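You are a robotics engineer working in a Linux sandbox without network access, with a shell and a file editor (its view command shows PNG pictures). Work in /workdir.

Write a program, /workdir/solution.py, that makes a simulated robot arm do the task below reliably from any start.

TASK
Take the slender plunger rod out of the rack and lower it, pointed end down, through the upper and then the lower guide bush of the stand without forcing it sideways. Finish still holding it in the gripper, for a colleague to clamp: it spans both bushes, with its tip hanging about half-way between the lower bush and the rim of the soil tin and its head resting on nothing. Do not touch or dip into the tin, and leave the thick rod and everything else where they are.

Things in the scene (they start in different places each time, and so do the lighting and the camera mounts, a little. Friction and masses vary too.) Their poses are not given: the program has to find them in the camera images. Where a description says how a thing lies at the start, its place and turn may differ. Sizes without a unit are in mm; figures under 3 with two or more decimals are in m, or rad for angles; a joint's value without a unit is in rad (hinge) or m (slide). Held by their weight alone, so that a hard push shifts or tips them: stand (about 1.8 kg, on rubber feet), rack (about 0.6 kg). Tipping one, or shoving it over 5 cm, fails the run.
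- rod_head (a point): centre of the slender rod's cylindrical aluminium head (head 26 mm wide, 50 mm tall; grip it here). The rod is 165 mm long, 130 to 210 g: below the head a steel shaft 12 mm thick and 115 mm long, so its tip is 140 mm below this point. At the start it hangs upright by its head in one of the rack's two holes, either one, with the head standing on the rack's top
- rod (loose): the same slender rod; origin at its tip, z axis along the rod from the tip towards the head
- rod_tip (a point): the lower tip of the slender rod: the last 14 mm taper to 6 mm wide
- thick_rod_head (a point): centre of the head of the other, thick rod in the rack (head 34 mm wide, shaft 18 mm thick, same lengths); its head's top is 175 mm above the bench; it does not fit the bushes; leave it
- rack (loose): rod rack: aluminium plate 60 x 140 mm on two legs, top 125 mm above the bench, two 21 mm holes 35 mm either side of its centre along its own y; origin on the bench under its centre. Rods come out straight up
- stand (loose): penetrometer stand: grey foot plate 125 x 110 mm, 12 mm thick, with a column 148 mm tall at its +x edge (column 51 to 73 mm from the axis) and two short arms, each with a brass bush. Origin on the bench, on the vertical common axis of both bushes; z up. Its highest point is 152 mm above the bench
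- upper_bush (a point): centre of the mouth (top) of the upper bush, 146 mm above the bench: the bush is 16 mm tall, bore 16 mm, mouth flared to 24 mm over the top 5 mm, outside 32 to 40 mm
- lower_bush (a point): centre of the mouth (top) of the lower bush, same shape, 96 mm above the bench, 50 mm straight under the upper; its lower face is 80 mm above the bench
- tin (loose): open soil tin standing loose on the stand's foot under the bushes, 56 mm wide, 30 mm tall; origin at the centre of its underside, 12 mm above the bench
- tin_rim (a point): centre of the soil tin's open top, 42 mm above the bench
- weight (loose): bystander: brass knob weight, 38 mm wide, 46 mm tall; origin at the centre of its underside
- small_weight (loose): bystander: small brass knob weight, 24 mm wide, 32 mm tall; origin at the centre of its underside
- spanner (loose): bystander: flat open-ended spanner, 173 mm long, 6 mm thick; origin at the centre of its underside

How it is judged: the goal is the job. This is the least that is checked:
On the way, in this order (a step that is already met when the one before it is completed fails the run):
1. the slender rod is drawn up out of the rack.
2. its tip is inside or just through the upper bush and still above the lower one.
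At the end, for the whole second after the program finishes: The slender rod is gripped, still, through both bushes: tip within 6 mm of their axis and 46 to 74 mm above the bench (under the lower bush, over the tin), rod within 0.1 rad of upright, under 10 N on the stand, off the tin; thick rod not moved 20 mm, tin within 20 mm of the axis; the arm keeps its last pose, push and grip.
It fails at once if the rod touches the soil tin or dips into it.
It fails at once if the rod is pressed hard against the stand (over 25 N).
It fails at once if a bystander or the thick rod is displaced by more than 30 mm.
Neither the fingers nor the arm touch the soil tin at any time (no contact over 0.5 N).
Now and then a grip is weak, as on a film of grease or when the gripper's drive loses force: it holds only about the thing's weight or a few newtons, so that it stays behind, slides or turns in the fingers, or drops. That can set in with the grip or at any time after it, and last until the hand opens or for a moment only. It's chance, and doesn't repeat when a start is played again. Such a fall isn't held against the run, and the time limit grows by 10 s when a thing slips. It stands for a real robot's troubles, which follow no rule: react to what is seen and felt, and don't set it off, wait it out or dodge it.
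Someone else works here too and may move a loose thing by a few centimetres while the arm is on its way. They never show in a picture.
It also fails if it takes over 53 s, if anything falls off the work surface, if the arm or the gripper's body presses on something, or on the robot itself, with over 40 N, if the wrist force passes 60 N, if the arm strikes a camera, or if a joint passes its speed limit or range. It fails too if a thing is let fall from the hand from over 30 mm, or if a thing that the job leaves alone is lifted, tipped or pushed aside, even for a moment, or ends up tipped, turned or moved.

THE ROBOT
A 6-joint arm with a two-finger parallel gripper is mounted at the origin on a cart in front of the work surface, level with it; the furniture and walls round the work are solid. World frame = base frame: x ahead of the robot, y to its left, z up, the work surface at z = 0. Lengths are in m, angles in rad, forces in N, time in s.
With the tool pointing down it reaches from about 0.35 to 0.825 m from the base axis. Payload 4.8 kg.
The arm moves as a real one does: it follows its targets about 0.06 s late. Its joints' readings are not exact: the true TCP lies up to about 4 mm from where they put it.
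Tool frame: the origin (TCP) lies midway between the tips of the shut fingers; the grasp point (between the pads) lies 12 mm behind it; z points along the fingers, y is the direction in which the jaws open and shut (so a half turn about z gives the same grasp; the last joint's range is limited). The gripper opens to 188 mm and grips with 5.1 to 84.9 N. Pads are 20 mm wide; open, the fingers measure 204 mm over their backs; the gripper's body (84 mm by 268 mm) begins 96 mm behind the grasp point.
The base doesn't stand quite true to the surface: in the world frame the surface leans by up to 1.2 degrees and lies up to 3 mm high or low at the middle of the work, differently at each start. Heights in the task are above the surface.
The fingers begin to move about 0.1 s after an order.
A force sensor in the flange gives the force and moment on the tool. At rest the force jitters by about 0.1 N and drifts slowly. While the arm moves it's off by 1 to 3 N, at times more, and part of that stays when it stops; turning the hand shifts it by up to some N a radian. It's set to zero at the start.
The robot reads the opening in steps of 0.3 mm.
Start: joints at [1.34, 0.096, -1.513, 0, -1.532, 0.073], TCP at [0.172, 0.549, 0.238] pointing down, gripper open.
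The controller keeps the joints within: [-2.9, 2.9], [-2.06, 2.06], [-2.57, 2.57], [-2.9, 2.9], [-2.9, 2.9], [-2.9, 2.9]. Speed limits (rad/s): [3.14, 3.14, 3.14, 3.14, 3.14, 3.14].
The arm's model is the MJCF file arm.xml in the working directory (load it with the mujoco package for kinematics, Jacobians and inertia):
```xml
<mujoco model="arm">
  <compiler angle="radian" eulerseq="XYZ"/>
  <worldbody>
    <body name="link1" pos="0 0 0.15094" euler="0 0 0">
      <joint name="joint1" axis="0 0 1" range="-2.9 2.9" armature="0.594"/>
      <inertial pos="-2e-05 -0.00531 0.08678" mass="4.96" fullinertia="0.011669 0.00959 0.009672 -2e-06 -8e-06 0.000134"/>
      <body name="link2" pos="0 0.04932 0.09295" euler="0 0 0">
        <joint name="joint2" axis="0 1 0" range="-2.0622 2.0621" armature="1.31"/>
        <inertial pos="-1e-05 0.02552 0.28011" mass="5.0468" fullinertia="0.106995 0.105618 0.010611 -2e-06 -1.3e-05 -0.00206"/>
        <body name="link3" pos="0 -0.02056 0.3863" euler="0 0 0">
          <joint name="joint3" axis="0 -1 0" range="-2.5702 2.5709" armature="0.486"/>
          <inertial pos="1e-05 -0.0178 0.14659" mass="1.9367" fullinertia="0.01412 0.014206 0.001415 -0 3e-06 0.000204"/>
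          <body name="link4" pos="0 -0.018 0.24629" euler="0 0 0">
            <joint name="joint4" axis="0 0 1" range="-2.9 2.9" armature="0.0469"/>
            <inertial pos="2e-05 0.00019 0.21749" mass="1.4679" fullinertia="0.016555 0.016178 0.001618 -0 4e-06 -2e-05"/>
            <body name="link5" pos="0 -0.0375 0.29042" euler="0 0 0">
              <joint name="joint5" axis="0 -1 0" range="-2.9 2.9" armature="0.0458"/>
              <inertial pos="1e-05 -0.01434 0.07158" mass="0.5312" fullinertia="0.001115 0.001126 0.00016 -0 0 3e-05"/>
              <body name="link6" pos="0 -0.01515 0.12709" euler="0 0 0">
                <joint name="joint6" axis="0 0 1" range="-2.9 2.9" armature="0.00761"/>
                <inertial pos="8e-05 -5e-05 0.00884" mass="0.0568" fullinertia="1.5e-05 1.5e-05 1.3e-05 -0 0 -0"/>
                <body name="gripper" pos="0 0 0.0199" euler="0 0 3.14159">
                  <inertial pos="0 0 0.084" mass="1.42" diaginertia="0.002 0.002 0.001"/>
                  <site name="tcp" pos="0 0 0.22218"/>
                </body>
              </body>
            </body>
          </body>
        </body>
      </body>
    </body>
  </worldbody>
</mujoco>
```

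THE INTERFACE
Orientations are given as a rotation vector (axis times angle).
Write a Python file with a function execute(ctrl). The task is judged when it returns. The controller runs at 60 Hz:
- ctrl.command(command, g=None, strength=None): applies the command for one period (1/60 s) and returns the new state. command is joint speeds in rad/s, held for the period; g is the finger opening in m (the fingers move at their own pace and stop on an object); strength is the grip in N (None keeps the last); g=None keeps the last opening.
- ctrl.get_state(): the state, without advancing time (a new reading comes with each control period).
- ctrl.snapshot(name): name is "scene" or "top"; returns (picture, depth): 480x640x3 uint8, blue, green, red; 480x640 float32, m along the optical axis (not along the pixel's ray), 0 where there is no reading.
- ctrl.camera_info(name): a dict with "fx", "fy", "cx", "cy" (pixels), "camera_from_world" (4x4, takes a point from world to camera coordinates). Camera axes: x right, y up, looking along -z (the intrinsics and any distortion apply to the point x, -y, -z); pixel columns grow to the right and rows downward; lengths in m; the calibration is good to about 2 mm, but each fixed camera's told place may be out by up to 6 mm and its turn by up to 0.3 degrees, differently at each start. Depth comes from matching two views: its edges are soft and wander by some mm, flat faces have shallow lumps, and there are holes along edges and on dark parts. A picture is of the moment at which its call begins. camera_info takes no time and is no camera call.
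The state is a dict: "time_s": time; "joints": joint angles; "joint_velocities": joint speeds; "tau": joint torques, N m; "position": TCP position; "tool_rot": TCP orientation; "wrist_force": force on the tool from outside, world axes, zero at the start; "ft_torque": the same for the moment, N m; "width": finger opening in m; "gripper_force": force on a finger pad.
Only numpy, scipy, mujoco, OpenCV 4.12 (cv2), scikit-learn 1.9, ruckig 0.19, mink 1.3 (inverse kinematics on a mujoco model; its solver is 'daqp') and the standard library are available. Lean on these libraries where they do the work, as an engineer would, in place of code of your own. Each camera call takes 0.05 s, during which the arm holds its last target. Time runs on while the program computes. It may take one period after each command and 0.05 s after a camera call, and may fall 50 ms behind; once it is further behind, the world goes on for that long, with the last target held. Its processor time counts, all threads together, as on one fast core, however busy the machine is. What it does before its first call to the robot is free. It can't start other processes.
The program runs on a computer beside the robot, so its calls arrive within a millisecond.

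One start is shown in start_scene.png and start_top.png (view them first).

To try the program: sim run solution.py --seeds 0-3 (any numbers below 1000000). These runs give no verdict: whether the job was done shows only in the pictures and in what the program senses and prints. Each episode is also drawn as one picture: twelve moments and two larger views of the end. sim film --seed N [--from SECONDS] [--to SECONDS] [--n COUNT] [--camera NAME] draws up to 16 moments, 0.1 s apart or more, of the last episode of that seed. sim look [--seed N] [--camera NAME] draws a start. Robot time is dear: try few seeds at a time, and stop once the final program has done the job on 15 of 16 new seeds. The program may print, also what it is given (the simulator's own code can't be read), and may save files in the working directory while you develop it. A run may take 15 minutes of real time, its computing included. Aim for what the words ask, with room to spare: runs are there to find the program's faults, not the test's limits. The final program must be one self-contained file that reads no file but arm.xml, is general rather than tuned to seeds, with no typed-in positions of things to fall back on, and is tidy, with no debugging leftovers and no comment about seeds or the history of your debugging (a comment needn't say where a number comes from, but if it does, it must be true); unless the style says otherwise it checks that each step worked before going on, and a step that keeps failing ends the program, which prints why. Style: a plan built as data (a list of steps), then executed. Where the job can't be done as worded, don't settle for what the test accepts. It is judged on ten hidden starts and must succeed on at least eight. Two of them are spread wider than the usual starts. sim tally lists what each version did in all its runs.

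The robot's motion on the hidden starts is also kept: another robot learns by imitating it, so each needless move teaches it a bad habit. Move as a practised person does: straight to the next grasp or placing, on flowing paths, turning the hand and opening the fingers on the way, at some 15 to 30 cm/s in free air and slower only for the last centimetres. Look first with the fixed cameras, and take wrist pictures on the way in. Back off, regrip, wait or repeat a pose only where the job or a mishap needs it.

View /workdir/start_scene.png

View /workdir/start_top.png

```bash
cd /workdir; ls -la; sim --help; nproc; python -V
```

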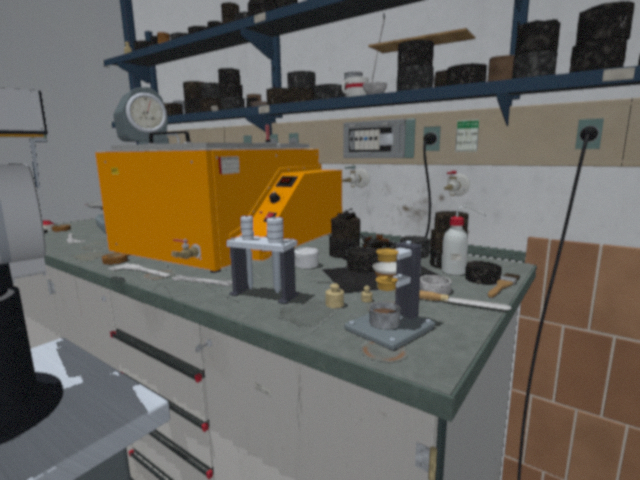

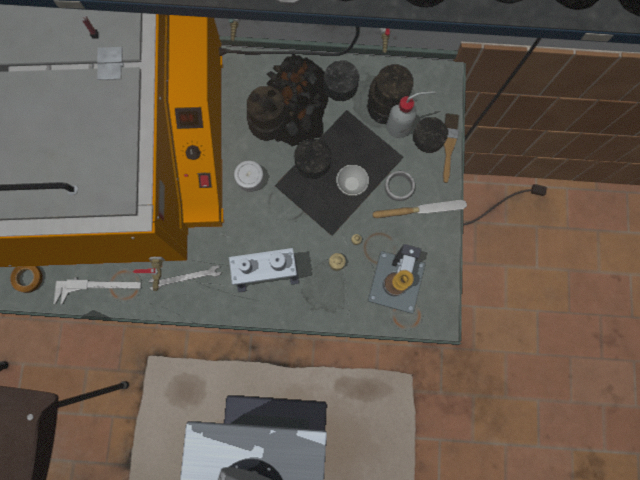

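```text
total 920
drwxr-xr-x  3 agent agent   4096 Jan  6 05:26 .
drwxr-xr-x 23 root  root    4096 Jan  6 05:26 ..
-rw-r--r--  1 agent agent   2080 Jan  1  1970 arm.xml
drwxr-xr-x  2 agent agent   4096 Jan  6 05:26 pics
-rw-r--r--  1 agent agent 460466 Jan  1  1970 start_scene.png
-rw-r--r--  1 agent agent 459924 Jan  1  1970 start_top.png
usage: sim [-h] {run,look,film,tally} ...

positional arguments:
  {run,look,film,tally}

options:
  -h, --help            show this help message and exit
4
Python 3.13.15
```

```bash
cd /workdir; for c in run look film tally; do sim $c --help; done; ls pics; sim tally
```

```text
usage: sim run [-h] [--seeds SEEDS] [--film] program

positional arguments:
  program

options:
  -h, --help     show this help message and exit
  --seeds SEEDS
  --film
usage: sim look [-h] [--seed SEED] [--camera CAMERA]

options:
  -h, --help       show this help message and exit
  --seed SEED
  --camera CAMERA
usage: sim film [-h] [--seed SEED] [--from START] [--to STOP] [--n N]
                [--camera CAMERA]

options:
  -h, --help       show this help message and exit
  --seed SEED
  --from START
  --to STOP
  --n N
  --camera CAMERA
usage: sim tally [-h] [program]

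positional arguments:
  program

options:
  -h, --help  show this help message and exit
no runs yet
```

```bash
cd /workdir; mkdir -p data; cat > grab.py <<'E'
import numpy as np, pickle, time, glob
def execute(ctrl):
    d={}
    for n in ("scene","top"):
        d[n]=[ctrl.snapshot(n) for _ in range(3)]
        d[n+"_info"]=ctrl.camera_info(n)
    d["state"]=ctrl.get_state()
    k=len(glob.glob("/workdir/data/*.pkl"))
    name="/workdir/data/g_%d.pkl"%int(time.time()*1000)
    pickle.dump(d,open(name,"wb"))
    print(name)
    print(d["scene_info"],d["top_info"],d["state"])
E
time sim run grab.py --seeds 0-1; ls -la data pics
```

```text
seed 0: ran (1.6 s)
  peaks (forces smoothed over 0.04 s; joint_speed as a share of its limit): {'wrist_N': 0.04, 'joint_speed': 0.0}
  printed:
    /workdir/data/g_1799213203745.pkl
    {'fx': 390.6625595624976, 'fy': 390.6625595624976, 'cx': 319.5335836172912, 'cy': 239.93646547795308, 'camera_from_world': array([[ 0.6008654 , -0.79829667, -0.04102687, -0.41618989],
           [ 0.19270721,  0.09485415,  0.97666095, -0.20396427],
           [-0.77577362, -0.59474795,  0.21083211, -0.50836296],
           [ 0.        ,  0.        ,  0.        ,  1.        ]])} {'fx': 595.0258684896257, 'fy': 595.0258684896257, 'cx': 312.0607935294196, 'cy': 239.71397227166398, 'camera_from_world': array([[ 2.58707768e-03, -9.99958425e-01, -8.74381885e-03,
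            -8.75791895e-02],
           [ 9.83492308e-01,  9.62239911e-04,  1.80947378e-01,
            -5.77720485e-01],
           [-1.80931441e-01, -9.06760350e-03,  9.83453909e-01,
            -1.32538636e+00],
           [ 0.00000000e+00,  0.00000000e+00,  0.00000000e+00,
             1.00000000e+00]])} {'time_s': 0.3, 'joints': array([ 1.33972071,  0.10132275, -1.5131278 ,  0.00463691, -1.52859326,
            0.07322784]), 'joint_velocities': array([ 1.39636873e-04,  9.84143312e-04, -3.09879775e-04, -9.16251576e-05,
            4.52171350e-04,  1.52675076e-04]), 'tau': array([-5.41281289e-02, -2.30238524e+01,  2.57821100e+01, -1.13148573e+00,
           -2.23879948e-01, -1.08478972e-02]), 'position': array([0.17073778, 0.55024862, 0.23537699]), 'tool_rot': array([-2.53056948, -1.8573006 ,  0.00645244]), 'wrist_force': array([-0.12574726, -0.10286679, -0.06040638]), 'ft_torque': array([ 0.00358492,  0.01018457, -0.00987695]), 'gripper_force': 0.0, 'width': 0.188034}
seed 1: ran (1.6 s)
  peaks (forces smoothed over 0.04 s; joint_speed as a share of its limit): {'wrist_N': 0.1, 'joint_speed': 0.0}
  printed:
    /workdir/data/g_1799213203707.pkl
    {'fx': 390.6625595624976, 'fy': 390.6625595624976, 'cx': 319.5335836172912, 'cy': 239.93646547795308, 'camera_from_world': array([[ 0.60220828, -0.79822921, -0.01324067, -0.41896841],
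           [ 0.19618882,  0.1318934 ,  0.97165533, -0.20242366],
           [-0.77385731, -0.58773656,  0.23603094, -0.48584016],
           [ 0.        ,  0.        ,  0.        ,  1.        ]])} {'fx': 595.0258684896257, 'fy': 595.0258684896257, 'cx': 312.0607935294196, 'cy': 239.71397227166398, 'camera_from_world': array([[-0.01900905, -0.999806  ,  0.00515877, -0.09307646],
           [ 0.98986904, -0.0180935 ,  0.14082581, -0.54684679],
           [-0.14070515,  0.00778347,  0.99002095, -1.33919209],
           [ 0.        ,  0.        ,  0.        ,  1.        ]])} {'time_s': 0.3, 'joints': array([ 1.34354896,  0.09640474, -1.51983659,  0.0044535 , -1.52855819,
            0.07339445]), 'joint_velocities': array([ 3.66462377e-05,  5.35740699e-04,  5.57184866e-04,  1.11451348e-03,
           -3.42018505e-05,  5.54156542e-05]), 'tau': array([ -0.35100047, -34.55038842,  19.5279837 ,  -1.24589988,
            -0.25659482,  -0.06502702]), 'position': array([0.16811439, 0.54836782, 0.2346152 ]), 'tool_rot': array([-2.52819615, -1.86269774,  0.00836912]), 'wrist_force': array([-0.16354226, -0.03990472,  0.04970294]), 'ft_torque': array([-0.00260804,  0.0030947 , -0.00792603]), 'gripper_force': 0.0, 'width': 0.188034}
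2 run
data:
total 25216
drwxr-xr-x 2 agent agent     4096 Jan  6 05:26 .
drwxr-xr-x 4 agent agent     4096 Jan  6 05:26 ..
-rw-r--r-- 1 agent agent 12904268 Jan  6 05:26 g_1799213203707.pkl
-rw-r--r-- 1 agent agent 12904268 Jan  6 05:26 g_1799213203745.pkl

pics:
total 8
drwxr-xr-x 2 agent agent 4096 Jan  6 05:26 .
drwxr-xr-x 4 agent agent 4096 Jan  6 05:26 ..

real	0m7.660s
user	0m0.023s
sys	0m0.004s
```

```bash
cd /workdir; sim run grab.py --seeds 2-7 | grep -E "^seed|pkl"; for s in 1 2 3 4; do sim look --seed $s; done; ls pics
```

```text
seed 2: ran (1.6 s)
    /workdir/data/g_1799213216512.pkl
seed 3: ran (1.6 s)
    /workdir/data/g_1799213216636.pkl
seed 4: ran (1.6 s)
    /workdir/data/g_1799213217253.pkl
seed 5: ran (1.6 s)
    /workdir/data/g_1799213217383.pkl
seed 6: ran (1.6 s)
    /workdir/data/g_1799213222853.pkl
seed 7: ran (1.6 s)
    /workdir/data/g_1799213223049.pkl
picture: /workdir/pics/look_1.png
picture: /workdir/pics/look_2.png
picture: /workdir/pics/look_3.png
picture: /workdir/pics/look_4.png
look_1.png
look_2.png
look_3.png
look_4.png
```

```bash
cd /workdir/data; mv g_1799213203745.pkl s0.pkl; mv g_1799213203707.pkl s1.pkl;mv g_1799213216512.pkl s2.pkl;mv g_1799213216636.pkl s3.pkl;mv g_1799213217253.pkl s4.pkl;mv g_1799213217383.pkl s5.pkl;mv g_1799213222853.pkl s6.pkl;mv g_1799213223049.pkl s7.pkl; cd ..
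cat > v1.py <<'E'
import pickle,numpy as np,cv2
T=[];S=[]
for i in range(8):
    d=pickle.load(open(f"data/s{i}.pkl","rb"))
    T.append(cv2.resize(d["top"][0][0][160:380,130:500],None,fx=2,fy=2,interpolation=cv2.INTER_CUBIC))
    S.append(cv2.resize(d["scene"][0][0][170:390,150:520],None,fx=2,fy=2,interpolation=cv2.INTER_CUBIC))
    for n in("scene","top"): print(i,n,np.linalg.inv(d[n+"_info"]["camera_from_world"])[:3,3])
g=lambda L:np.vstack([np.hstack(L[i:i+2]) for i in range(0,8,2)])
cv2.imwrite("pics/T.png",g(T));cv2.imwrite("pics/S.png",g(S))
E
python v1.py
```

View /workdir/pics/T.png

View /workdir/pics/S.png

View /workdir/pics/look_1.png

```text
0 scene [-0.10499508 -0.61524396  0.28930821]
0 top [ 0.32860616 -0.09903772  1.40722763]
1 scene [-0.08395145 -0.5932805   0.30581192]
1 top [ 0.35110618 -0.0925292   1.40331852]
2 scene [-0.11080066 -0.6163921   0.29063408]
2 top [ 0.30914179 -0.12140379  1.42715362]
3 scene [-0.10605957 -0.60231545  0.28661407]
3 top [ 0.30122157 -0.11019225  1.41648951]
4 scene [-0.08990561 -0.5886653   0.3287256 ]
4 top [ 0.34651935 -0.0909219   1.4019807 ]
5 scene [-0.09808883 -0.58929146  0.28439578]
5 top [ 0.30503646 -0.12018075  1.42560495]
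6 scene [-0.08275177 -0.58524448  0.32729959]
6 top [ 0.33267508 -0.11937188  1.43306573]
7 scene [-0.12168084 -0.60992133  0.27591804]
7 top [ 0.31612879 -0.10781571  1.39589656]
```

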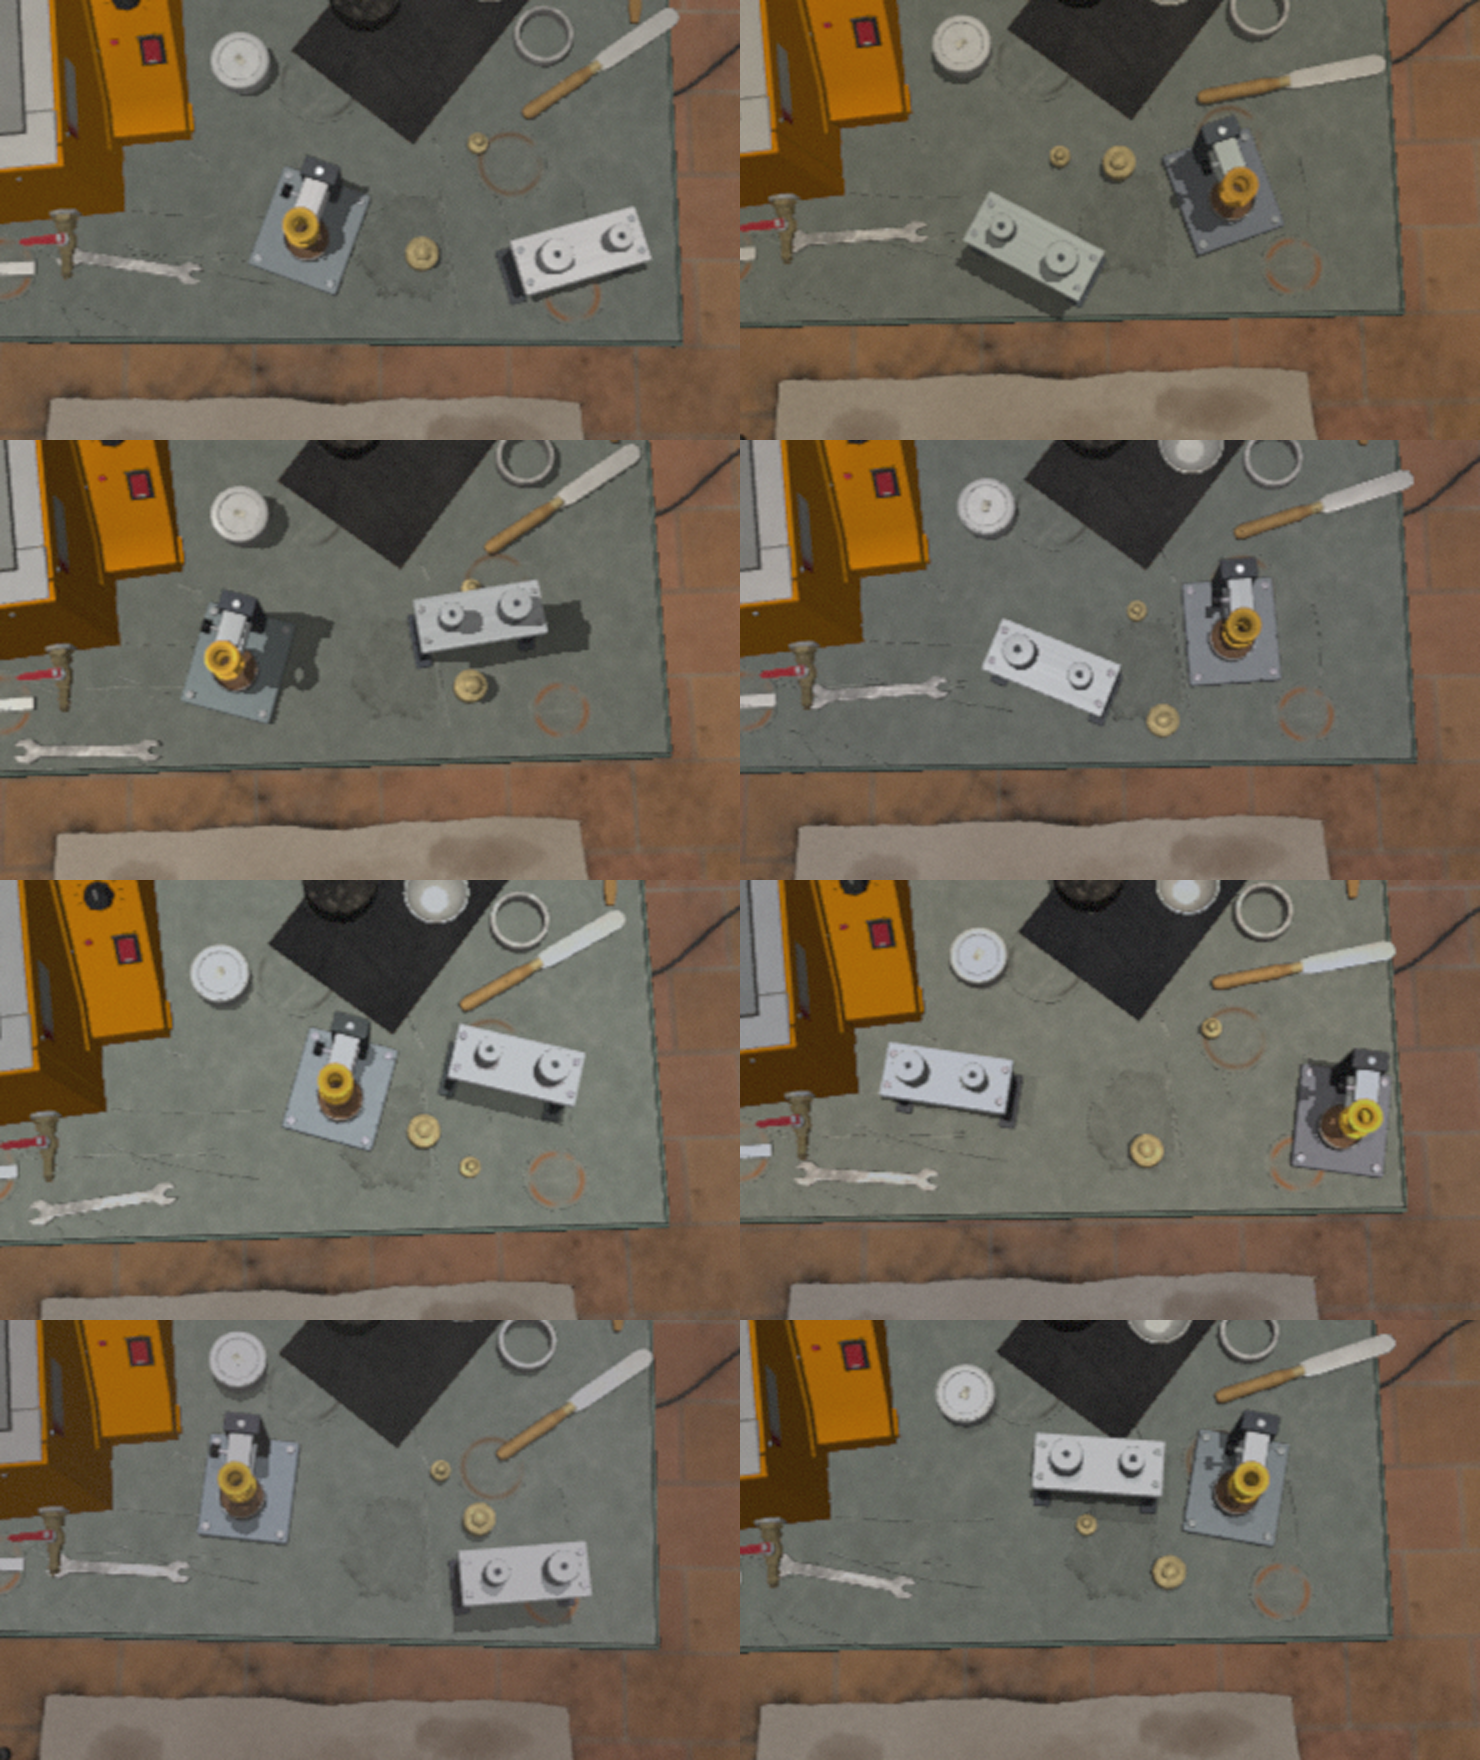

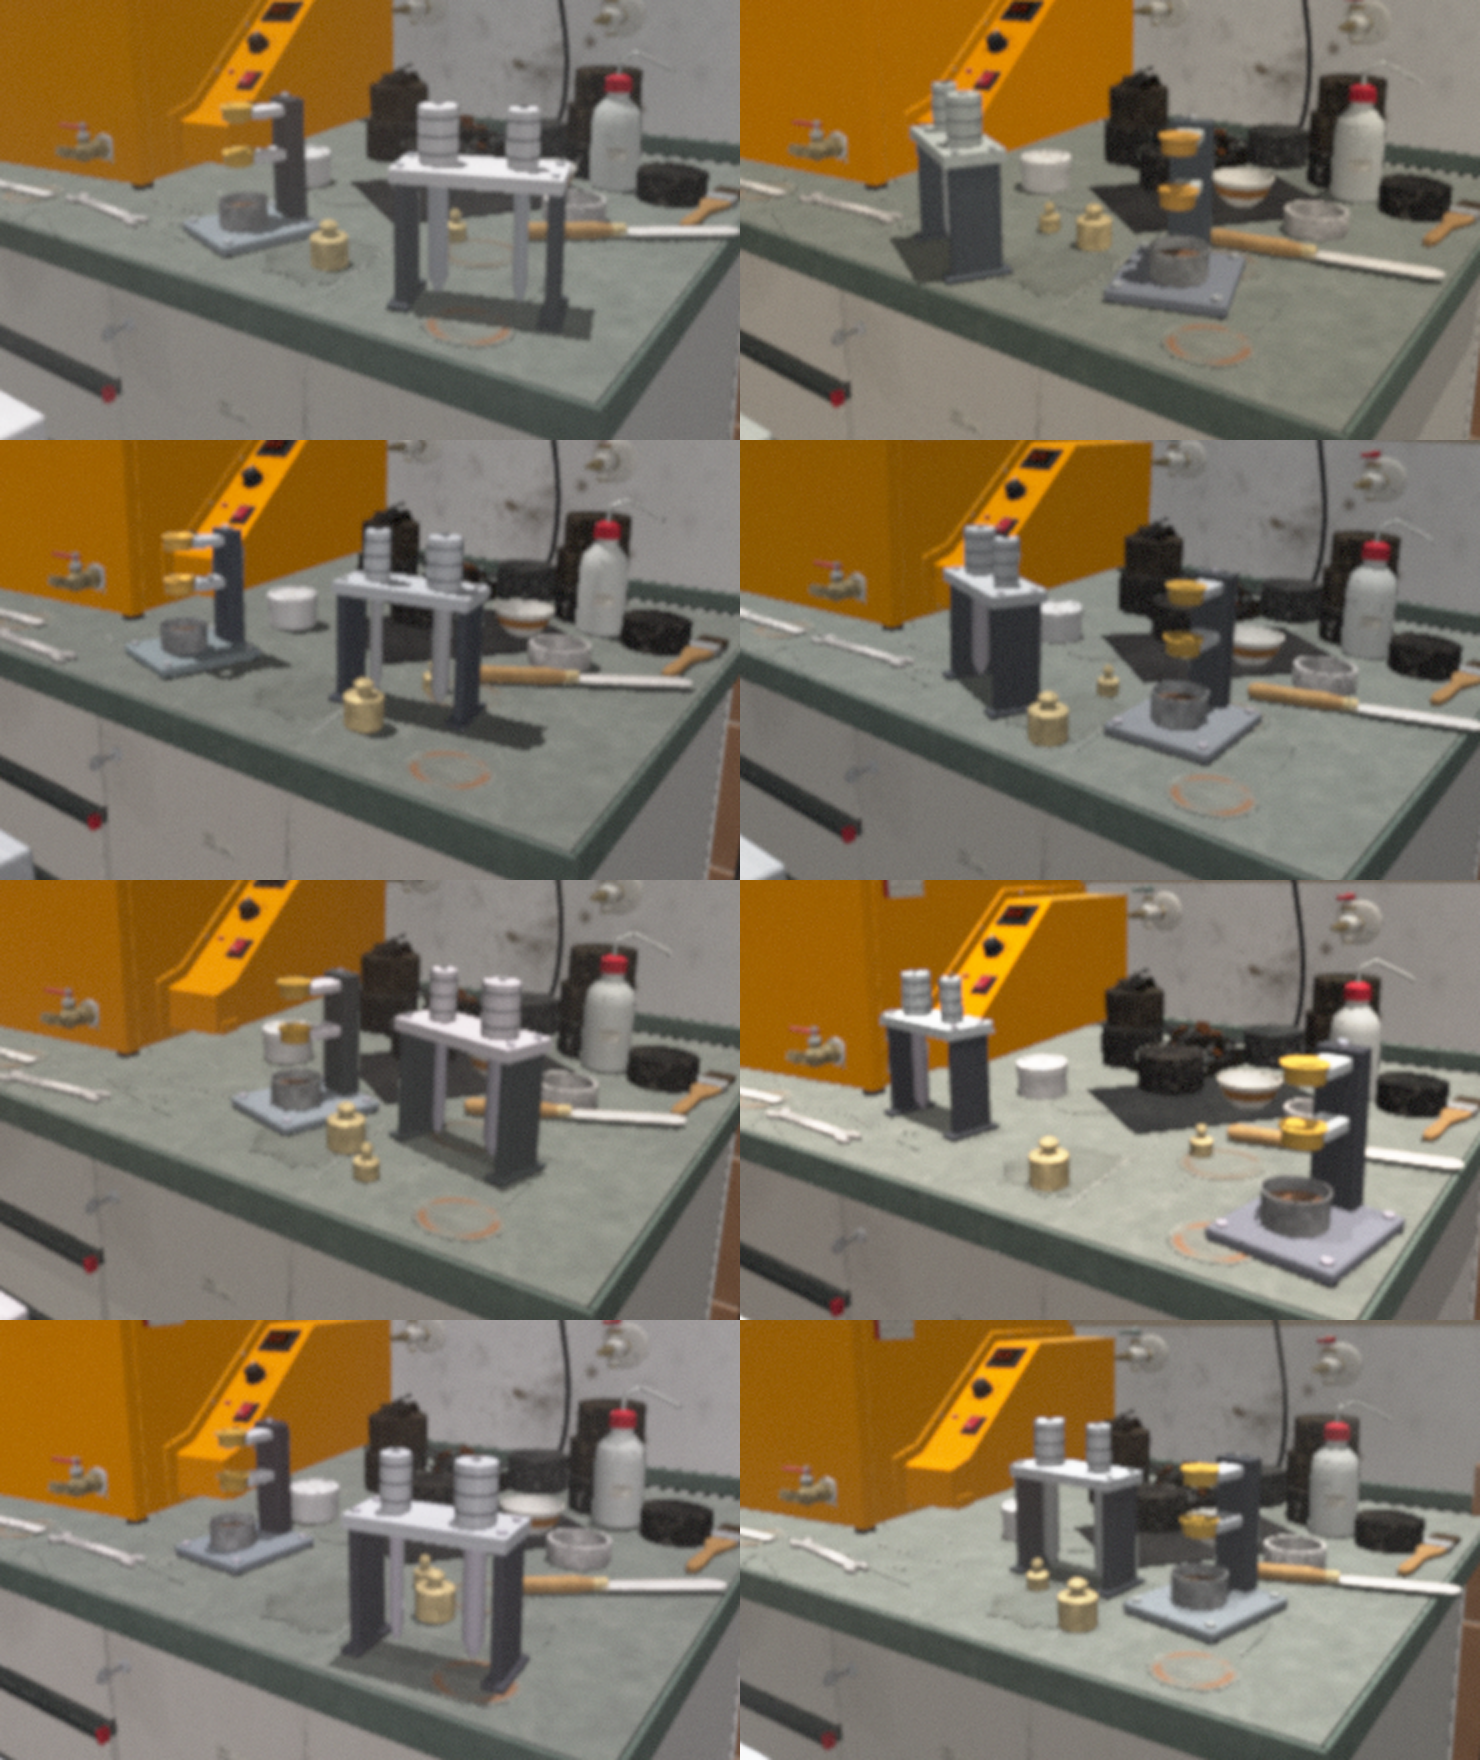

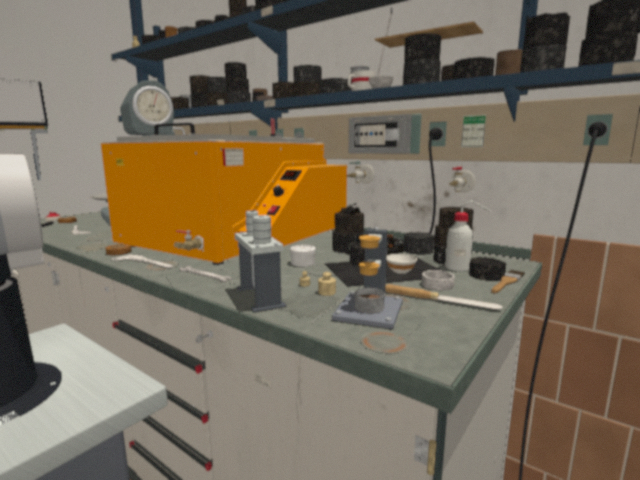

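```bash
cd /workdir; cat > v2.py <<'E'
import pickle,numpy as np,cv2
def cloud(dep,info):
    v,u=np.mgrid[:480,:640]
    P=np.stack([(u-info["cx"])/info["fx"]*dep,-(v-info["cy"])/info["fy"]*dep,-dep],-1)
    T=np.linalg.inv(info["camera_from_world"])
    return P@T[:3,:3].T+T[:3,3]
if __name__=="__main__":
  R=[]
  for i in (0,1,5):
    d=pickle.load(open(f"data/s{i}.pkl","rb"))
    row=[]
    for n,sl in(("top",np.s_[220:330,200:480]),("scene",np.s_[200:365,190:520])):
        im,dep=d[n][0]
        W=cloud(dep,d[n+"_info"])
        z=cv2.applyColorMap(np.clip((W[...,2]+.01)/.2*255,0,255).astype(np.uint8),cv2.COLORMAP_TURBO) if n=="top" else cv2.applyColorMap(np.clip((dep-.6)/.6*255,0,255).astype(np.uint8),cv2.COLORMAP_TURBO)
        z[dep==0]=0
        row.append(cv2.resize(z[sl],(1120 if n=="top" else 880,440),interpolation=cv2.INTER_NEAREST))
        dd=d[n][1][1]-dep; ok=(dep>0)&(d[n][1][1]>0)
        print(n,np.std(dd[sl][ok[sl]]),np.median(abs(dd[sl][ok[sl]])))
    R.append(np.hstack(row))
  cv2.imwrite("pics/D.png",np.vstack(R))
E
python v2.py
```

View /workdir/pics/D.png

```text
top 0.008493837 0.0035415888
scene 0.0056945067 0.0026067495
top 0.008548493 0.0038081408
scene 0.0051091053 0.002335608
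top 0.00798144 0.0037679672
scene 0.0053624813 0.0024924576
```

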